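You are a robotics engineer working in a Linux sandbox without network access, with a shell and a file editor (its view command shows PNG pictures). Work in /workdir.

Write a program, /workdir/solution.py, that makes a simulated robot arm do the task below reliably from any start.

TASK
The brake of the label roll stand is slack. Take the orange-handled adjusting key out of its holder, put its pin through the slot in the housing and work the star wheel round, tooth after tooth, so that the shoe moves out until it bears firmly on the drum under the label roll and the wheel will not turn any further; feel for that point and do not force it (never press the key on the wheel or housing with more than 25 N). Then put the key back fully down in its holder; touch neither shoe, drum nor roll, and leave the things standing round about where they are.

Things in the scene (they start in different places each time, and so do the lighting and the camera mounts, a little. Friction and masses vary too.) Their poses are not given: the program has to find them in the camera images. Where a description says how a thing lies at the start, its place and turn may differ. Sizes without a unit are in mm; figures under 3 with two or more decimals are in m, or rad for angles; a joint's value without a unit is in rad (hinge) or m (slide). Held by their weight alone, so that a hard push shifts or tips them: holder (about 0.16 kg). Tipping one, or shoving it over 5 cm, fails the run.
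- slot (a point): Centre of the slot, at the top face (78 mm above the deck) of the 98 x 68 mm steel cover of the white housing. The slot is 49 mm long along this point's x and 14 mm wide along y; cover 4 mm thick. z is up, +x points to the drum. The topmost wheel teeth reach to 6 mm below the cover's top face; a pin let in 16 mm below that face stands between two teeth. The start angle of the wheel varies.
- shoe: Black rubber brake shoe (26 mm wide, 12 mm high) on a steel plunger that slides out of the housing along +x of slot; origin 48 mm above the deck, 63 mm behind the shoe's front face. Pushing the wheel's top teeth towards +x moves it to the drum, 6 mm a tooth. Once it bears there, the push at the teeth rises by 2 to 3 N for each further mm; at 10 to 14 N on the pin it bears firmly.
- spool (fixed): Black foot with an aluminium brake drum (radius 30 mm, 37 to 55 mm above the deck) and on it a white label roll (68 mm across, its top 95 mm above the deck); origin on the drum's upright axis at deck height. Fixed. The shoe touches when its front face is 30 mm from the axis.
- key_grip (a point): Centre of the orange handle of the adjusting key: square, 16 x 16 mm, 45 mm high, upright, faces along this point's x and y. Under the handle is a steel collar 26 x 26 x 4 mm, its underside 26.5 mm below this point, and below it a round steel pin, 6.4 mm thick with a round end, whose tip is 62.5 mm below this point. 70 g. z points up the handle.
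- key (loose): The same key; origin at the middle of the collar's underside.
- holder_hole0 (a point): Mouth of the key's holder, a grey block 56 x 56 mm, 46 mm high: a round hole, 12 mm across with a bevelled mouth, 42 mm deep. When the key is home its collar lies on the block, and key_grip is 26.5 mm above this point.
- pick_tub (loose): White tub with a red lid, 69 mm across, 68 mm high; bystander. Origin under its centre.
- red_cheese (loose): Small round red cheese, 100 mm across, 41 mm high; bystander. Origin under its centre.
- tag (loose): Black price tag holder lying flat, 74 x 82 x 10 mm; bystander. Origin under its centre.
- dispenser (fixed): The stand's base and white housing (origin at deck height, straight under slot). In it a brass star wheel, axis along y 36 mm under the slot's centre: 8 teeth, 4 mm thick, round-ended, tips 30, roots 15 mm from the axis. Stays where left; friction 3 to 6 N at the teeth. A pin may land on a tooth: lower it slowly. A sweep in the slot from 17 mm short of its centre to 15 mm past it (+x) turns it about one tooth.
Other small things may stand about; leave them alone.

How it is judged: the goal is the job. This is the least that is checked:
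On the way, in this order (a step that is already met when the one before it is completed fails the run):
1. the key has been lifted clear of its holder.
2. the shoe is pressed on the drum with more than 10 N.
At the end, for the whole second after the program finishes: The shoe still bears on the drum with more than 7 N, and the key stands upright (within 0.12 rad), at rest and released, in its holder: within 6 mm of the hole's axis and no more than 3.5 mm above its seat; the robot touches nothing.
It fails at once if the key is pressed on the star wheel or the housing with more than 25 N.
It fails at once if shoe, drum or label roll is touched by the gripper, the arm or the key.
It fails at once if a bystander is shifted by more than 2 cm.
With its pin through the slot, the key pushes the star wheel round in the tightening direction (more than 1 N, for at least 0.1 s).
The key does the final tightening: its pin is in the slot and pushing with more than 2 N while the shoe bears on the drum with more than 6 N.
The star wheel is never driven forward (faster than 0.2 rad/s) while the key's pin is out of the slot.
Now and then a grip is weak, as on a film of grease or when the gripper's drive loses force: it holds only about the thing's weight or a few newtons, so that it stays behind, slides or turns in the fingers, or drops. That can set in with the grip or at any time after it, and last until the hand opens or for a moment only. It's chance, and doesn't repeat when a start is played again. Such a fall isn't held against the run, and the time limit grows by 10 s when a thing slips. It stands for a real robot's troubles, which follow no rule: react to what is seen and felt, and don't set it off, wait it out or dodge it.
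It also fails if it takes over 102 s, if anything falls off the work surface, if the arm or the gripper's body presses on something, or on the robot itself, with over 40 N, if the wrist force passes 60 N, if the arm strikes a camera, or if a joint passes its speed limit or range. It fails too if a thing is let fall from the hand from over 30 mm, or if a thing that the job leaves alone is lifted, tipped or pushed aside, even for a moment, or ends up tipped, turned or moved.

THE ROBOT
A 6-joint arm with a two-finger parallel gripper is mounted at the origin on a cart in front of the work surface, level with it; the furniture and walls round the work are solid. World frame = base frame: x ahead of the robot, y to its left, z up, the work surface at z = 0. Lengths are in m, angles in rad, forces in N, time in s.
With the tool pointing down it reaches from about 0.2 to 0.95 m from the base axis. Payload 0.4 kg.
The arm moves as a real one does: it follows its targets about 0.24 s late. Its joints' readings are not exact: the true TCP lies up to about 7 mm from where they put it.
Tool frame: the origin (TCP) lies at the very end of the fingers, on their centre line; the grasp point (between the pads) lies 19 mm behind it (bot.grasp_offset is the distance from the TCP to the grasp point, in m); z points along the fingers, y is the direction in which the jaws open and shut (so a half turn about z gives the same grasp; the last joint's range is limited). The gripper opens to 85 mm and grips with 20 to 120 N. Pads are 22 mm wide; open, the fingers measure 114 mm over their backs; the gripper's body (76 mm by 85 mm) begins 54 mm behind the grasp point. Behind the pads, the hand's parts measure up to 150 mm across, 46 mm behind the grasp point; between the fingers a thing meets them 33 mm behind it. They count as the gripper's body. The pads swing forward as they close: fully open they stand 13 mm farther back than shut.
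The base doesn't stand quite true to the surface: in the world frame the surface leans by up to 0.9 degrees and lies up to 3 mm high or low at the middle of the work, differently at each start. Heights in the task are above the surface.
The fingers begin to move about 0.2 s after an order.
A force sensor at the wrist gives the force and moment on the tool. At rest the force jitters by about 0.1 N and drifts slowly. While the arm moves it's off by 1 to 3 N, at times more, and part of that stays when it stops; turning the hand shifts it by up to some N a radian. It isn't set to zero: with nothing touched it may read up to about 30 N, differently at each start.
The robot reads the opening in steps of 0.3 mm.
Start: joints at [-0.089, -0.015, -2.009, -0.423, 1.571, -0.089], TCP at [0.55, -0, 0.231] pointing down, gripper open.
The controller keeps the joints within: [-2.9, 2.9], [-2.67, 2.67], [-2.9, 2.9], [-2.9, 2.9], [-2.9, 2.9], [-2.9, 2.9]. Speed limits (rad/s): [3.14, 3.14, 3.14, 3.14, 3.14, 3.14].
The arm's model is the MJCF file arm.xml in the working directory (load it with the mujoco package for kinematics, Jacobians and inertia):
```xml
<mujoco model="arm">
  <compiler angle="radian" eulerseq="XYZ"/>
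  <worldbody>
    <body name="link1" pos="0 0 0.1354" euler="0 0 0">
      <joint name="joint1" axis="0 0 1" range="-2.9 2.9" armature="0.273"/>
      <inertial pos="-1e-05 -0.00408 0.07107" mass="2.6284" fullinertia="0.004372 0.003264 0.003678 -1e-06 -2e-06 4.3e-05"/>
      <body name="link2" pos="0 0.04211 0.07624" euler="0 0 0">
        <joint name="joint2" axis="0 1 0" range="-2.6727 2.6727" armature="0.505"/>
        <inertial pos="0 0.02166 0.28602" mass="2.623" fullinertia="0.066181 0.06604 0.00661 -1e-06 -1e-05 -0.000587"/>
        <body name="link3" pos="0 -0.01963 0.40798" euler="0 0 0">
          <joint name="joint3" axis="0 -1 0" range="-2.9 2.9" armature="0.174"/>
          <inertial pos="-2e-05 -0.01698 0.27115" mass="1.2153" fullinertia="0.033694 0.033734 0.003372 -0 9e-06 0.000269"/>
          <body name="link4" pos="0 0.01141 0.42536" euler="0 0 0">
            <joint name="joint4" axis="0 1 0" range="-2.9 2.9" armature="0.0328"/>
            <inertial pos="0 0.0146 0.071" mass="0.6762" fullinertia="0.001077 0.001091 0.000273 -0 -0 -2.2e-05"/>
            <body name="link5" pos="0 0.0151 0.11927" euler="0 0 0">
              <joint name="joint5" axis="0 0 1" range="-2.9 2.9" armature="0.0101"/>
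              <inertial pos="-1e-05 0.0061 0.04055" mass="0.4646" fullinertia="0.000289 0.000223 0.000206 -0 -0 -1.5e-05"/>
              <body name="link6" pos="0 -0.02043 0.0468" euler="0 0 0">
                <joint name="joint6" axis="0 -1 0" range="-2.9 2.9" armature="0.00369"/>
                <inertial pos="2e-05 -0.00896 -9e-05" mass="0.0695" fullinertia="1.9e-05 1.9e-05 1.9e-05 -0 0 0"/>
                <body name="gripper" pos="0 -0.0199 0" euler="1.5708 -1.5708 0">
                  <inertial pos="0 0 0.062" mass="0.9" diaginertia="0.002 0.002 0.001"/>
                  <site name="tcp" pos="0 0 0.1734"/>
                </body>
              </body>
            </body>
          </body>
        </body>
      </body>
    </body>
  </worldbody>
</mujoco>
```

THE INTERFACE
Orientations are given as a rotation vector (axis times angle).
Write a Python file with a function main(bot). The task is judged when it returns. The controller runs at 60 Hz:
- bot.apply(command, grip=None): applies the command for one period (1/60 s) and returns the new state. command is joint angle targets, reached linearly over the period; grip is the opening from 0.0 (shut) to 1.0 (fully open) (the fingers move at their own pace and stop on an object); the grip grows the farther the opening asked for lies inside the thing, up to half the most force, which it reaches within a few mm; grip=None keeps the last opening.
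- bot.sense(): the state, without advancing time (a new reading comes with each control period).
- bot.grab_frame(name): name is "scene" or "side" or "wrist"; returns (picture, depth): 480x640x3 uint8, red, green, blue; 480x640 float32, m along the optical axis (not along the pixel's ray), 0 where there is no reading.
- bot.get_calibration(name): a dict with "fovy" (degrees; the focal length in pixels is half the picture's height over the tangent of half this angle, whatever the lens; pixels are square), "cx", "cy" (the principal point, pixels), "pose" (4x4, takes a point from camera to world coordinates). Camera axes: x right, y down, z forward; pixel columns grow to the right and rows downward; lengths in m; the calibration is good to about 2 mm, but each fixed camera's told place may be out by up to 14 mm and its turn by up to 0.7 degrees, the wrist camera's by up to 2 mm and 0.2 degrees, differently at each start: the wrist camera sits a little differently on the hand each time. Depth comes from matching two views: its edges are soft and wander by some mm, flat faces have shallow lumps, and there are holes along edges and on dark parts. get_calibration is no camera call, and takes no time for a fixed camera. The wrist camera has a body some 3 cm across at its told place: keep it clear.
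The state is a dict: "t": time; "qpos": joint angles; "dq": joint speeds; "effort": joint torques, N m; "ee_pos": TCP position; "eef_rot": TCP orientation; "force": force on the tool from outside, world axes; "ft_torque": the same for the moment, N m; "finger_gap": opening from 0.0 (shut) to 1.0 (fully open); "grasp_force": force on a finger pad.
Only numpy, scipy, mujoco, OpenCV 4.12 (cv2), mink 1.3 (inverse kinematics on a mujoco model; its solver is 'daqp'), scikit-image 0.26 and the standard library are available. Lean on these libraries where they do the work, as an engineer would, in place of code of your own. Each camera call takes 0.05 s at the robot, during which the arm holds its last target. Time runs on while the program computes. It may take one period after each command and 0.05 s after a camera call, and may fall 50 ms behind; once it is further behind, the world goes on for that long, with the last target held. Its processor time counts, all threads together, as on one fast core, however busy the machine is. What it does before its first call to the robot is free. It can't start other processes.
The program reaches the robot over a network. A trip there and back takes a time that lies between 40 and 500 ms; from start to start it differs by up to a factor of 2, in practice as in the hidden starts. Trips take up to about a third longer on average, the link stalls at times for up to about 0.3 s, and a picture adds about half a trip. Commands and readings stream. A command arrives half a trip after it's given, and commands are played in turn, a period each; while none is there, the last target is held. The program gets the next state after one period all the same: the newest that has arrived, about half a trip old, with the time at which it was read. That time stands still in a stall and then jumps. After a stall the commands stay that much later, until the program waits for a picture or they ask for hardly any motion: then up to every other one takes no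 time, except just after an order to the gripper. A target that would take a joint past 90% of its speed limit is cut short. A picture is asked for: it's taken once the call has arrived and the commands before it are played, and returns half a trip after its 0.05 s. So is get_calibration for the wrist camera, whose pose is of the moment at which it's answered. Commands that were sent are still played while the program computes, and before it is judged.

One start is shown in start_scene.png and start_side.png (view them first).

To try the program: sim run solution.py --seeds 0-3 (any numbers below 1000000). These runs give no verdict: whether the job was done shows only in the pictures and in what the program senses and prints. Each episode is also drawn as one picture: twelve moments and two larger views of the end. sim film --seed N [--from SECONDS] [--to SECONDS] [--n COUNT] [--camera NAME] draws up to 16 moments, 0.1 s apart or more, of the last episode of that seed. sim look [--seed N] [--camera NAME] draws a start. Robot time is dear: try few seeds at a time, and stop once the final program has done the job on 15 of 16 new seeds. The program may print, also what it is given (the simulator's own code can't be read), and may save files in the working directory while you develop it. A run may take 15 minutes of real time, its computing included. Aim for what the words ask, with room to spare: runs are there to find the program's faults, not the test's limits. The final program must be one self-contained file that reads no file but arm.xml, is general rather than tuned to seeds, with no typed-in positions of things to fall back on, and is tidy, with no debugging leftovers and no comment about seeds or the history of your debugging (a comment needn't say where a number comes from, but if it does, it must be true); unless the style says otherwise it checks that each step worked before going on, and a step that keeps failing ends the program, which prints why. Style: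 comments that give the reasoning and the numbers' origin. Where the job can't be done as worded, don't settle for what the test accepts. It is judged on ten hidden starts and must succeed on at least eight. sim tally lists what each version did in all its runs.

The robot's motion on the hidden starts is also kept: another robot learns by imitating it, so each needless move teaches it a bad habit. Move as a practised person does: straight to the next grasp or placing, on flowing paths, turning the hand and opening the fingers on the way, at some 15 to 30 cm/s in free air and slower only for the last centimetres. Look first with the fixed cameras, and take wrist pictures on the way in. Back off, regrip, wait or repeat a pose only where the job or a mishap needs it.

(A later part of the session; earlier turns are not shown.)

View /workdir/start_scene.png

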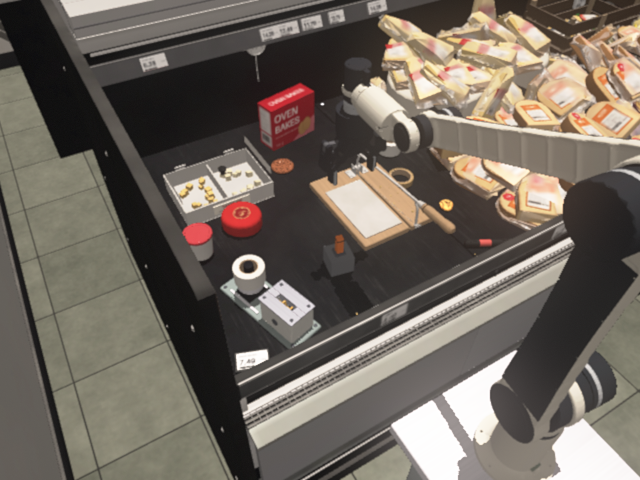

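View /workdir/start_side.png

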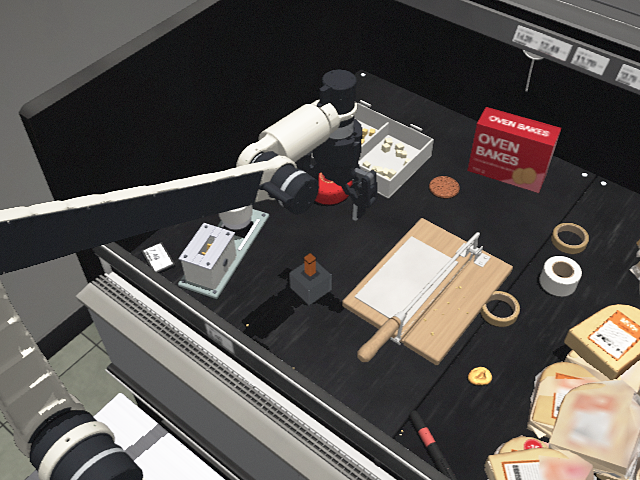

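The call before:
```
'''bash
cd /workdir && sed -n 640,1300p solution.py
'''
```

```text


def entry_point(tooth):
    """Where along the slot the pin goes in: in the first gap that it fits well, 3.5 mm
    behind the next tooth if there is that much room, and else in the middle."""
    x = np.arange(-17, 8, 0.25)[:, None] * MM
    angles = tooth % TOOTH_PITCH + TOOTH_PITCH * np.arange(-3, 2)
    spokes = np.linspace(ROOT_RADIUS, TIP_RADIUS - TOOTH_HALF, 14)[:, None]
    tx, tz = (spokes * np.sin(angles)).ravel(), (spokes * np.cos(angles)).ravel()
    under = np.maximum(AXLE_DEPTH - PIN_DEPTH + PIN_RADIUS - tz, 0)
    room = np.hypot(x - tx, under).min(1) - PIN_RADIUS - TOOTH_HALF
    room = np.minimum(room, 3.5 * MM)
    last_best = (room[:-1] > room[1:]) & (room[:-1] >= min(2.5 * MM, room.max()))
    return x[np.argmax(last_best), 0]


def tooth_pushed_to(x):
    """Angle of the tooth on whose flank the pin's round end rests, the pin being at x."""
    z = AXLE_DEPTH - PIN_DEPTH + PIN_RADIUS
    return np.arctan2(x, z) + np.arcsin((PIN_RADIUS + TOOTH_HALF) / np.hypot(x, z))


class Job:
    def __init__(self, bot):
        self.arm = Arm(bot)
        self.held = None            # the key's pose in the tool's frame
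        self.workable = False       # whether that hold will do for turning the wheel
        self.tight = False
        self.last_push = 6.0        # N that the wheel took last; at first its highest given friction
        self.mishaps = 0
        self.early_stops = 0        # times that the pin was blocked before the shoe could bear
        self.misses = 0             # of the holder's hole, in a row
        self.clutter = []           # points of obstacles, from wrist pictures
        self.taken_at = None        # the tool's pose at the grip, until the pin has left the holder
        self.left_at = None         # the key's pose when it was last let go in the holder

    def run(self):
        self.survey()
        upset = False
        for _ in range(2 * MISHAPS):
            try:
                if upset:
                    upset = False
                    self.take_stock()
                if self.held is None:
                    key = self.find_key()
                    if self.tight and self.is_home(key):
                        return
                    self.grasp(key)
                if self.workable and not self.tight:
                    self.tighten()
                if angle_between(self.held, UPRIGHT_HOLD) > STEEPEST_PITCH:
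                    self.lay_aside()
                else:
                    self.put_back()
            except Slip as slip:
                self.report(f"mishap: {slip}")
                self.arm.watch, upset = None, True
                self.mishaps += 1
                if self.mishaps > MISHAPS:
                    break
        raise Failure("the key keeps slipping or will not go where it should")

    def report(self, text):
        print(f"{self.arm.state['t']:5.1f} s  {text}")

    # ---- finding things

    def survey(self):
        """Find key and slot, and go to where the wrist camera sees the key from close by."""
        arm = self.arm
        self.fixed = arm.look_fixed()
        arm.calibrate()
        view = arm.look(settle=False)
        self.deck = view.deck
        rough = np.mean(self.spotted(spot_key, view, "key"), axis=0)
        mean = np.mean([facing_roll(cover, self.fixed) for cover in self.spotted(spot_cover, view, "housing")], axis=0)

        # Key or holder (a finger may hide the key from here) show about how the hand must be
        # turned, and how far out the fixed cameras are, which holds for the slot too.
        self.mouth = see_standing_key(view, rough)
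        if self.mouth is None:
            self.mouth = see_holder(view, rough)
        self.mouth_known_to = 35 * MM if self.mouth is None else 10 * MM
        if self.mouth is None:
            self.mouth = self.deck.frame(rough, HOLDER_HEIGHT, 0)
        guess = self.deck.frame(mean[:3, 3] + self.mouth[:3, 3] - rough, COVER_HEIGHT, heading(mean))
        self.slot = see_face(view, guess, COVER_SIZE, COVER_EDGES, swing=0.2)
        if self.slot is None:       # out of this picture, or behind the hand
            self.slot = guess
        # At the slot the camera goes on the side towards the robot's middle, away from the wall.
        self.side = -np.sign(self.slot[1, 3] * self.slot[1, 1])
        self.remember(view, self.mouth, 12 * MM + self.mouth_known_to)
        self.far_clutter = np.vstack([self.solid_points(fixed, on_hand=False) for fixed in self.fixed])
        # The counter's front rail is the fullest crosswise row of tall points before the holder.
        tall = self.far_clutter[self.deck.height(self.far_clutter) > 60 * MM, 0]
        counts, rows = np.histogram(tall, np.arange(0, self.mouth[0, 3], 0.01))
        self.front = rows[np.argmax(counts)] + 55 * MM      # its thickness and those cameras' error

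        arm.gap_order = OPEN_GAP
        grasp, _ = self.plan_grasp(self.mouth)
        arm.glide((self.over_handle(grasp), FAST))

    def spotted(self, spot, wrist, name):
        """What the fixed cameras find, or failing them (the arm can be in their way) the wrist camera."""
        for views in (self.fixed, [wrist]):
            found = [thing for thing in map(spot, views) if thing is not None]
            if found:
                return found
        raise Failure(f"no camera shows the {name}")

    def over_handle(self, grasp):
        return shifted(grasp, (2 * HANDLE_HALF[2] + LOOK_HEIGHT) * UP)

    def solid_points(self, view, on_hand):
        """What stands on the deck in a picture, less the robot and the smear at depth edges."""
        steady = cv2.morphologyEx(view.depth, cv2.MORPH_GRADIENT, np.ones((3, 3))) < 0.015 * view.depth
        points = view.points(view.grid & steady)
        heights, out = view.deck.height(points), np.linalg.norm(points[:, :2], axis=1)
        points[:, 2] += heights - self.deck.height(points)
        # Within the arm's given reach, and below its forearm.
        points = points[(heights > 8 * MM) & (heights < 0.33) & (out > 0.2) & (out < 0.95)]
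        centres, radii = self.arm.balls(self.arm.joints)
        distance, nearest = cKDTree(centres).query(points)
        apart = distance > radii[nearest] + 35 * MM     # covers wide open fingers and the cameras' errors
        return points[apart | (on_hand & (points[:, 2] < self.arm.target[2, 3] - 5 * MM))]

    def remember(self, view, key, reach=20 * MM):
        """Add a wrist picture to the obstacles, leaving out the key, which will move."""
        points = self.solid_points(view, on_hand=True)
        x, y, z = local(key, points).T
        on_key = (np.hypot(x, y) < reach) & (z > -PIN_LENGTH - 6 * MM) & (z < HANDLE_MID + HANDLE_HALF[2] + 6 * MM)
        self.clutter.append(points[~on_key])

    def roomiest(self, options, least):
        """Of options (poses to pass, result), the first with ROOM to spare, or else the roomiest,
        provided that it has more than `least`. Overlaps add up as negative room."""
        goal = options[0][0][-1][:3, 3]
        # The fixed cameras can be 2 cm out: too rough for what is close to the hand.
        far = self.far_clutter[np.linalg.norm((self.far_clutter - goal)[:, :2], axis=1) > 0.12]
        points = np.vstack(self.clutter + [far])
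        everything, front = (cKDTree(p, balanced_tree=False, compact_nodes=False)
                             for p in (points, points[points[:, 0] < self.front]))
        best, most = None, -np.inf
        for poses, result in options:
            balls = self.arm.try_out(poses)
            if balls is None:
                continue
            centres, radii = balls
            gaps = np.minimum(everything.query(centres, distance_upper_bound=0.08)[0], self.deck.height(centres)) - radii
            room = gaps.min() if gaps.min() > 0 else gaps[gaps <= 0].sum()
            # Where no option is clear of all the clutter, the counter's solid front comes first.
            room += 20 * min((front.query(centres, distance_upper_bound=0.08)[0] - radii).min() - ROOM, 0)
            if room > most + 3 * MM:        # a later option must be worth its detour
                best, most = result, room
            if room > ROOM:
                break
        if most <= least:
            raise Failure("there is no room for the hand")
        return best

    def is_home(self, key):
        """Upright, at the holder and down on it, more strictly than the given 0.12 rad and 3.5 mm."""
        return (lean(self.mouth[:3, :3].T @ key[:3, 2]) < 0.06
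                and np.linalg.norm((key - self.mouth)[:2, 3]) < self.mouth_known_to
                and abs(self.deck.height(key[:3, 3]) - HOLDER_HEIGHT) < 2.5 * MM)

    def key_in(self, view):
        """The key's pose, if this wrist picture shows it."""
        key = see_standing_key(view, self.mouth[:3, 3])
        if key is not None:
            return key
        # Something may overhang the holder. The larger block then still shows where the key is.
        # It is turned as it was put there, or else taken to be turned like the block:
        # the closing fingers square it up.
        block = see_holder(view, self.mouth[:3, 3])
        if block is not None and shows_seated_handle(view, block):
            return block if self.left_at is None else make_pose(self.left_at[:3, :3], block[:3, 3])
        for blob, centre in view.orange_blobs():
            if view.deck.height(centre) < 0.16:
                key = see_loose_key(view, blob)
                if key is not None:
                    return key
        return None

    def find_key(self):
        """The key's pose from close by. Normally the hand is already over it."""
        arm, spots = self.arm, None
        for _ in range(7):
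            view = arm.look()
            key, spin = self.key_in(view), 0
            if key is not None:
                spot = place(key, HANDLE_MID * UP)
                if np.linalg.norm((spot - arm.target[:3, 3])[:2]) < 50 * MM:
                    self.deck = view.deck
                    self.remember(view, key)
                    return key
            else:
                spots = self.likely_spots() if spots is None else spots
                if not spots:
                    break
                spot = spots.pop(0)
                if np.linalg.norm((spot - arm.target[:3, 3])[:2]) < 50 * MM:
                    # Hidden from this side: turn the camera round it, towards the joint's middle.
                    spin = 1.3 if heading(arm.target) < -0.6 else -1.3
            # High enough to clear the stand, with the spot between camera and fingers.
            above = self.pointing_down(spot, 0.17) @ turn("z", -spin)
            arm.glide((shifted(above, -15 * MM * above[:3, 0]), FAST))
        raise Failure("the key is nowhere to be seen")

    def likely_spots(self):
        """Where a lost key may be: orange that is new to the fixed cameras, holder, slot, between."""
        spots = []
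        for before, now in zip(self.fixed, self.arm.look_fixed()):
            new = cv2.dilate(before.orange().astype(np.uint8), np.ones((7, 7))) == 0
            spots += [centre for _, centre in now.orange_blobs(new) if now.deck.height(centre) < 0.14
                      and np.linalg.norm(centre - self.arm.target[:3, 3]) < 0.35]
        usual = [self.mouth[:3, 3], self.slot[:3, 3], (self.mouth + self.slot)[:3, 3] / 2]
        for group in (spots, usual):
            group.sort(key=lambda spot: np.linalg.norm(spot - self.arm.target[:3, 3]))
        return spots[:2] + usual

    # ---- taking the key

    def working_pose(self):
        """The tool pointing down at the slot's centre, its jaws closing along the slot."""
        return self.slot @ turn("z", self.side * np.pi / 2) @ turn("x", np.pi)

    def plan_grasp(self, key):
        """(tool pose, key in tool) for gripping two faces of the handle.

        A key that lies or leans far is taken with the hand pitched between the key's
        axis and the vertical, so that the hand can still stand it up afterwards. Only where
        there is no room for that is it taken from straight above or from the pin's side.
        """
        standing = lean(key[:3, 2]) < 0.3
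        pitches = [0] if standing else [0, 30, 45, -30, -45, -60, -75, 90, -90, 105, -105, 125, -125]
        fingertips = np.array(list(product((-11, 11), (-12, 12), (0,)))) * MM
        options = []
        for quarter, pitch in product(range(4), np.radians(pitches)):
            faced = key @ turn("z", quarter * np.pi / 2)
            hold = UPRIGHT_HOLD
            if pitch:       # as deep as the deck allows; on anything else the collar keeps it as high
                lowest = self.deck.height(place(faced @ np.linalg.inv(pitched_hold(pitch, 0)), fingertips)).min()
                hold = pitched_hold(pitch, min(lowest - 2 * MM, 6 * MM))
            tool = faced @ np.linalg.inv(hold)
            tilt, turning = lean(-tool[:3, 2]), angle_between(self.arm.target, tool)
            if standing:    # least turning on the way here and on to the slot
                cost = turning + 1.2 * angle_between(tool, self.working_pose())
            else:           # with a negative pitch the camera will look down on the holder
                cost = 0.3 * turning + 2 * tilt**2 + pitch**2 + 1.5 * (pitch > 0) + 5 * (abs(pitch) > STEEPEST_PITCH)
            if tilt < np.radians(54):
                options.append((cost, [shifted(tool, -50 * MM * tool[:3, 2]), tool], (tool, hold)))
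        if not options:
            raise Failure("the key lies so that its handle cannot be gripped")
        options.sort(key=lambda option: option[0])
        return self.roomiest([option[1:] for option in options], -np.inf if standing else TIGHT_FIT)

    def grasp(self, key):
        arm = self.arm
        at_home = self.is_home(key)
        if at_home:
            key = self.mouth = self.deck.frame(key[:3, 3], self.deck.height(key[:3, 3]), heading(key))
        tool, hold = self.plan_grasp(key)
        ahead = tool[:3, 2]
        if at_home:     # lined up 10 mm before the fingertips pass the handle's top
            arm.glide((shifted(tool, -52 * MM * ahead), FAST), (shifted(tool, -15 * MM * ahead), 2 * NEAR),
                      (tool, NEAR), blend=10 * MM)
        else:           # turn up here, come down, and feel for whatever the key lies on
            before = shifted(tool, -55 * MM * ahead)
            high = shifted(before, max(0, 0.16 - self.deck.height(before[:3, 3])) * UP)
            arm.glide((high, FAST), (before, FAST), blend=15 * MM)
            self.lower_gently(tool, ahead)
        self.close_on(hold, at_home)

    def close_on(self, hold, at_home):
        arm = self.arm
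        arm.wait(0.25)      # with the fingers' own delay, enough for the arm to arrive
        arm.gap_order = 0
        arm.wait(2.5, lambda: arm.gap < 19 * MM or arm.state["grasp_force"] > WEAK_PADS)
        arm.wait(0.1)
        if not 13 * MM < arm.gap < 18 * MM:
            raise Slip(f"the fingers closed to {arm.gap / MM:.0f} mm, not on the handle's faces")
< truncated lines 284-322 >
...0.6), (0.05, 10, 0.2), 1.5 * MM)]
        for blob, centre in view.orange_blobs():
            if np.linalg.norm(centre - place(tool, (0, 0, -20 * MM))) > 45 * MM:
                continue
            for turns, trust, allowed in attempts:
                key, misfit = fit_handle(view, blob, [tool @ self.held @ turn("y", a) for a in turns], np.array(trust))
                if misfit < allowed:
                    self.held = np.linalg.inv(tool) @ key
                    self.workable = (angle_between(self.held, UPRIGHT_HOLD) < 0.1
                                     and np.linalg.norm((self.held - UPRIGHT_HOLD)[:3, 3]) < 8 * MM)
                    return
        raise Slip("the key is not seen between the fingers")

    def pitched(self):
        return angle_between(self.held, UPRIGHT_HOLD) > 0.3

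    def carry_height(self):
        """Of the pin's tip. A key picked up from elsewhere may have taller things to pass."""
        return 0.16 if self.pitched() else COVER_HEIGHT + HOVER

    def rising(self):
        """First legs of a carry: straight up, gently while the pin may be in a hole."""
        tool = self.arm.target
        lowest = self.deck.height(np.array([place(tool @ self.held, PIN_TIP), tool[:3, 3]])).min()
        rise = max(0, self.carry_height() - lowest)
        return [(shifted(tool, min(rise, 30 * MM) * UP), NEAR), (shifted(tool, rise * UP), FAST)]

    def take_stock(self):
        """After a mishap: take the load off, rise, and see whether and how the key is still held."""
        arm = self.arm
        if self.taken_at is not None and arm.gap > 12 * MM:
            return self.regrip()
        if self.held is not None and arm.gap > 12 * MM:
            arm.glide(*self.rising())
            view = arm.look()
            if arm.gap > 12 * MM:
                try:
                    self.measure_hold(view)
                except Slip:
                    self.workable = False
                self.workable &= arm.state["grasp_force"] > WEAK_PADS
                self.held_gap, arm.watch = arm.gap, self.watch_grip
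                return
        self.withdraw()

    def withdraw(self):
        """Open, and rise with the hand pointing down to where it can look about."""
        self.let_go()
        up = shifted(self.arm.target, max(0, 0.15 - self.deck.height(self.arm.target[:3, 3])) * UP)
        self.arm.glide((up, FAST), (self.pointing_down(up[:3, 3], self.deck.height(up[:3, 3])), FAST))

    def pointing_down(self, spot, height):
        return self.deck.frame(spot, height, heading(self.arm.target)) @ turn("x", np.pi)

    def lower_gently(self, goal, direction):
        """The last centimetre to a pose, stopping short if something is in the way."""
        arm = self.arm
        arm.glide((shifted(goal, -10 * MM * direction), NEAR))
        arm.wait(1.5, lambda: arm.arrived(3 * MM))
        zero = arm.force(8)
        if arm.feel(direction, 10 * MM, lambda: PROBE_LEAD, lambda: (zero - arm.force()) @ direction > 4, slack=2 * MM):
            arm.glide((shifted(arm.pose, -2 * MM * direction), NEAR))       # closing pads swing forward

    def lay_aside(self):
        """Lay a key that was in a tight spot on open deck, turned so that it can be taken well."""
        arm = self.arm
        middle = (self.mouth + self.slot)[:3, 3] / 2
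        spots = middle[:2] + list(product(np.arange(-0.14, 0.141, 0.02), repeat=2))
        room = cKDTree(np.vstack(self.clutter + [self.far_clutter])[:, :2]).query(spots)[0]
        spot = spots[np.argmax(room - 0.1 * np.linalg.norm(spots - middle[:2], axis=1))]
        options = []
        for yaw in np.radians(np.arange(0, 360, 30)):
            flat = self.deck.frame(spot, 15 * MM, yaw)      # the collar 2 mm above the deck
            tool = flat @ turn("y", np.sign(self.held[2, 0]) * np.pi / 2) @ np.linalg.inv(self.held)
            again = flat @ turn("y", np.pi / 2) @ np.linalg.inv(pitched_hold(np.radians(-60), 0))
            options.append(([tool, again], tool))
        tool = self.roomiest(sorted(options, key=lambda option: angle_between(arm.target, option[1])), TIGHT_FIT)
        arm.glide(*self.rising(), (shifted(tool, 0.15 * UP), FAST), (shifted(tool, 30 * MM * UP), FAST))
        self.lower_gently(tool, -UP)
        self.withdraw()
        self.report("key laid on open deck")

    # ---- turning the wheel

    def pin_at(self, x, z):
        """The tool pose that has the pin's tip at (x, 0, z) in the slot's frame."""
        tool = self.working_pose()
        return shifted(tool, place(self.slot, (x, 0, z)) - place(tool @ self.held, PIN_TIP))

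    def pin(self, tool):
        """The pin's tip in the slot's frame, for a pose of the tool."""
        return local(self.slot, place(tool @ self.held, PIN_TIP))

    def tighten(self):
        arm = self.arm
        arm.glide(*self.rising(), (self.pin_at(-8 * MM, HOVER), FAST), blend=40 * MM)
        view = arm.look()
        self.measure_hold(view)
        guess = view.deck.frame(self.slot[:3, 3], COVER_HEIGHT, heading(self.slot))
        slot = see_face(view, guess, COVER_SIZE, COVER_EDGES, swing=0.2)
        if slot is None:
            raise Failure("the housing's cover is not where the fixed cameras showed it")
        self.slot = slot
        self.remember(view, arm.seen_from @ self.held)
        if not self.workable:
            raise Slip("the key has shifted in the fingers")
        tooth, gap = see_wheel(view, slot), see_brake_gap(view, slot)
        if tooth is None:       # then a way in is found by feel, in a new place at each try
            self.report("the wheel is not seen clearly")
            tooth, gap = self.mishaps * TOOTH_PITCH / 3, None
        entry = entry_point(tooth)
        # The angle at which the tooth ahead of the pin will have brought the shoe to the drum.
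        # If the push has contradicted the picture twice, it is the push that is believed.
        touching = -np.inf
        if gap is not None and self.early_stops < 2:
            self.report(f"the shoe is {gap / MM:.0f} mm from the drum")
            behind = np.arcsin(entry / TIP_RADIUS)
            touching = behind + (tooth - behind) % TOOTH_PITCH + gap * TURN_PER_SHOE
        arm.wait(0.1)
        self.zero, since = arm.force(6), len(arm.forces)
        arm.glide((self.pin_at(entry, 15 * MM), 2 * NEAR), (self.pin_at(entry, 0), NEAR), blend=10 * MM)

        for _ in range(7):      # 42 mm of shoe travel: more than lies between housing and drum
            self.lower_pin(since)
            since = len(arm.forces)
            if self.sweep(touching):
                return self.finish(touching)
            pushes = np.linalg.norm(self.loads(since)[:, [0, 2]], axis=1)
            if pushes.max() < 1.5:      # half the least friction given
                raise Slip("the pin swept the slot without meeting a tooth")
            self.last_push = pushes[-30:].max()
            self.report(f"one tooth on, at {self.last_push:.1f} N")
            since = len(arm.forces)
            # A wheel that has begun to bear springs back a little when it is let go.
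            tooth = tooth_pushed_to(SWEEP_END - self.last_push / ARM_STIFFNESS)
            entry = entry_point(np.clip(touching, tooth - 0.1, tooth))
            touching -= TOOTH_PITCH
            # Down to here no tooth can reach, however the wheel stands.
            clear = AXLE_DEPTH - np.sqrt(TIP_RADIUS**2 - entry**2) - 2 * MM
            # Any faster, and the joints' unequal lags swing the pin against the slot's side.
            arm.glide((self.pin_at(SWEEP_END, 0), 0.05), (self.pin_at(entry, 0), NEAR),
                      (self.pin_at(entry, -clear), 0.04), blend=5 * MM)
        raise Failure("the wheel turns but the shoe never bears")

    def loads(self, since):
        """The smoothed forces on the pin from that reading on, in the slot's frame."""
        return ndimage.uniform_filter1d((self.arm.forces[since:] - self.zero) @ self.slot[:3, :3], 8, axis=0)

    def push(self):
        """The force on the pin in the wheel's plane: a tooth past the top pushes up as well as back."""
        return np.linalg.norm(((self.arm.force() - self.zero) @ self.slot[:3, :3])[[0, 2]])

    def lower_pin(self, since):
        """From above the teeth into a gap, feeling for a landing on a tooth or on the cover."""
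        def blocked():
            loads = self.loads(since)
            # Only a tooth behind the pin pushes it towards the drum: the pin hangs too low.
            # An upward push from the slot's far end is a late reading of the last sweep.
            return loads[:, 0].max() > 3 or (loads[-1, 2] > 6 and self.pin(arm.pose)[0] < 6 * MM)

        arm, start = self.arm, len(self.arm.forces)
        if arm.feel(-self.slot[:3, 2], PIN_DEPTH + self.pin(arm.target)[2], lambda: PROBE_LEAD, blocked):
            raise Slip("the pin met something on its way into the gap")
        if len(arm.forces) > start + 20:        # touching nothing: follow the sensor's drift
            self.zero = self.zero + np.clip(np.median(arm.forces[-20:], axis=0) - self.zero, -0.7, 0.7)

    def sweep(self, touching):
        """Push the tooth on. True if it stands against a firm push."""
        def lead():
            # Were the wheel to stiffen from this very reading on, the push would level off at the cap.
            near = tooth_pushed_to(self.pin(arm.target)[0]) > touching - GAP_ERROR * TURN_PER_SHOE
            cap = PUSH_CAP if near else JAM_CAP
            return cap / ARM_STIFFNESS + max(cap - max(self.push(), self.last_push), 0) / WHEEL_STIFFNESS

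        arm = self.arm
        return arm.feel(self.slot[:3, 0], SWEEP_END - self.pin(arm.target)[0], lead, lambda: self.push() > FIRM_PUSH)

    def finish(self, touching):
        """Let go of the tooth, and make sure that it was the drum that stopped it."""
        arm, push = self.arm, self.push()
        x, y, z = (arm.force() - self.zero) @ self.slot[:3, :3]
        reached = tooth_pushed_to(self.pin(arm.pose)[0])
        # The wheel follows the pin back until its friction holds the shoe's load; let it go
        # gently, so that it cannot run on past that. 8 mm covers the arm's give and the wheel's.
        back = min(8 * MM, self.pin(arm.target)[0] + 18 * MM) * self.slot[:3, 0]
        arm.glide((shifted(arm.target, -back / 4), NEAR), (shifted(arm.target, -back), 7 * MM), blend=0)
        # A key that has slid in the fingers can wedge in the wheel just as hard. A tooth, though,
        # pushes back more than up or sideways, and stands where the picture said it would.
        if reached < touching - GAP_ERROR * TURN_PER_SHOE or -x < 0.8 * max(abs(y), abs(z)):
            self.early_stops += 1
            raise Slip("the pin is blocked, but not by the shoe on the drum")
        self.tight = True
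        self.report(f"the shoe bears firmly, with {push:.1f} N on the pin")

    # ---- putting the key back

    def over_holder(self, home, height):
        """The tool pose that has the key upright and its pin's tip `height` above the mouth."""
        return shifted(home, (PIN_LENGTH + height) * home[:3, 2]) @ np.linalg.inv(self.held)

    def viewing(self, home):
        """The pose from which to check key and hole before the one goes into the other."""
        if not self.pitched():
            return self.over_holder(home, HOVER + 12 * MM)
        # A pitched hand would hide the holder: stand off until it shows past the fingertips,
        # or beside the pin if that points to the camera's side.
        tool = self.over_holder(home, self.carry_height() - HOLDER_HEIGHT)
        eye = place(tool, self.arm.mount[:3, 3])
        ray = place(tool, (0, 0, 0.09) if self.held[0, 2] > 0 else (0.06, 0.045, 0.09)) - eye
        return shifted(tool, home[:3, 3] - eye - ray * (home[2, 3] - eye[2]) / ray[2])

    def put_back(self):
        arm = self.arm
        # The pin is round, so any turn of the key will do: the nearest that leaves room.
        now = heading(arm.target @ self.held) - heading(self.mouth)
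        homes = [self.mouth @ turn("z", now + yaw) for yaw in np.radians(np.arange(0, 360, 15))]
        # A pitched hand leaning towards the base would bring the wrist down low over the cart.
        homes.sort(key=lambda home: angle_between(arm.target @ self.held, home)
                   + 4 * max(0, self.over_holder(home, 0)[0, 2]) * self.pitched())
        home = self.roomiest([([self.viewing(home), self.over_holder(home, -PIN_LENGTH)], home) for home in homes],
                             TIGHT_FIT if self.pitched() else -np.inf)
        viewing = self.viewing(home)
        legs = [(viewing, FAST)]
        if np.linalg.norm((viewing - arm.target)[:2, 3]) > 20 * MM or angle_between(viewing, arm.target) > 0.2:
            above = shifted(viewing, (self.over_holder(home, self.carry_height() - HOLDER_HEIGHT) - viewing)[2, 3] * UP)
            legs = self.rising() + [(above, FAST)] + legs
        arm.glide(*legs, blend=40 * MM)

        view = arm.look()
        self.measure_hold(view)
        block = see_holder(view, self.mouth[:3, 3])
        if block is not None:
            self.mouth, self.mouth_known_to = block, 10 * MM
            home = view.deck.frame(block[:3, 3], view.deck.height(block[:3, 3]), heading(home))
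        if self.misses:     # the same look would lead to the same miss: try a bevel's width aside
            home = shifted(home, home[:3, :3] @ AIM_ASIDE[(self.misses - 1) % len(AIM_ASIDE)])
        arm.wait(0.1)
        zero, down = arm.force(6), -home[:3, 2]

        def pressed(newtons):
            return lambda: (zero - arm.force()) @ down > newtons

        # Slow at the mouth, where the pin could land on the block, and again at the seat.
        start = local(home, place(arm.target @ self.held, PIN_TIP))[2]
        arm.glide((self.over_holder(home, max(start - 20 * MM, 15 * MM)), FAST),
                  (self.over_holder(home, 15 * MM), 2 * NEAR), (self.over_holder(home, 0), NEAR), blend=10 * MM)
        if arm.feel(down, 10 * MM, lambda: 6 * MM, pressed(6)):
            self.misses += 1
            raise Slip("the pin missed the holder's hole")
        self.misses = 0
        arm.glide((self.over_holder(home, 3 * MM - PIN_LENGTH), NEAR))
        arm.feel(down, 3 * MM, lambda: 3 * MM, pressed(4), slack=2 * MM)
        height = local(home, (arm.pose @ self.held)[:3, 3])[2]
        if height > 4 * MM:
            raise Slip(f"the key sticks {height / MM:.0f} mm above its seat")
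        self.let_go()
        self.left_at = home
        self.report("key let go in its holder")
        back = shifted(arm.target, -45 * MM * arm.target[:3, 2])
        arm.glide((back, 2 * NEAR), (self.over_handle(self.pointing_down(home[:3, 3], HOLDER_HEIGHT)), FAST))


def main(bot):
    job = Job(bot)
    try:
        job.run()
        job.report("done: the shoe bears firmly and the key is home")
    except Failure as failure:
        job.report(f"giving up: {failure}")
```

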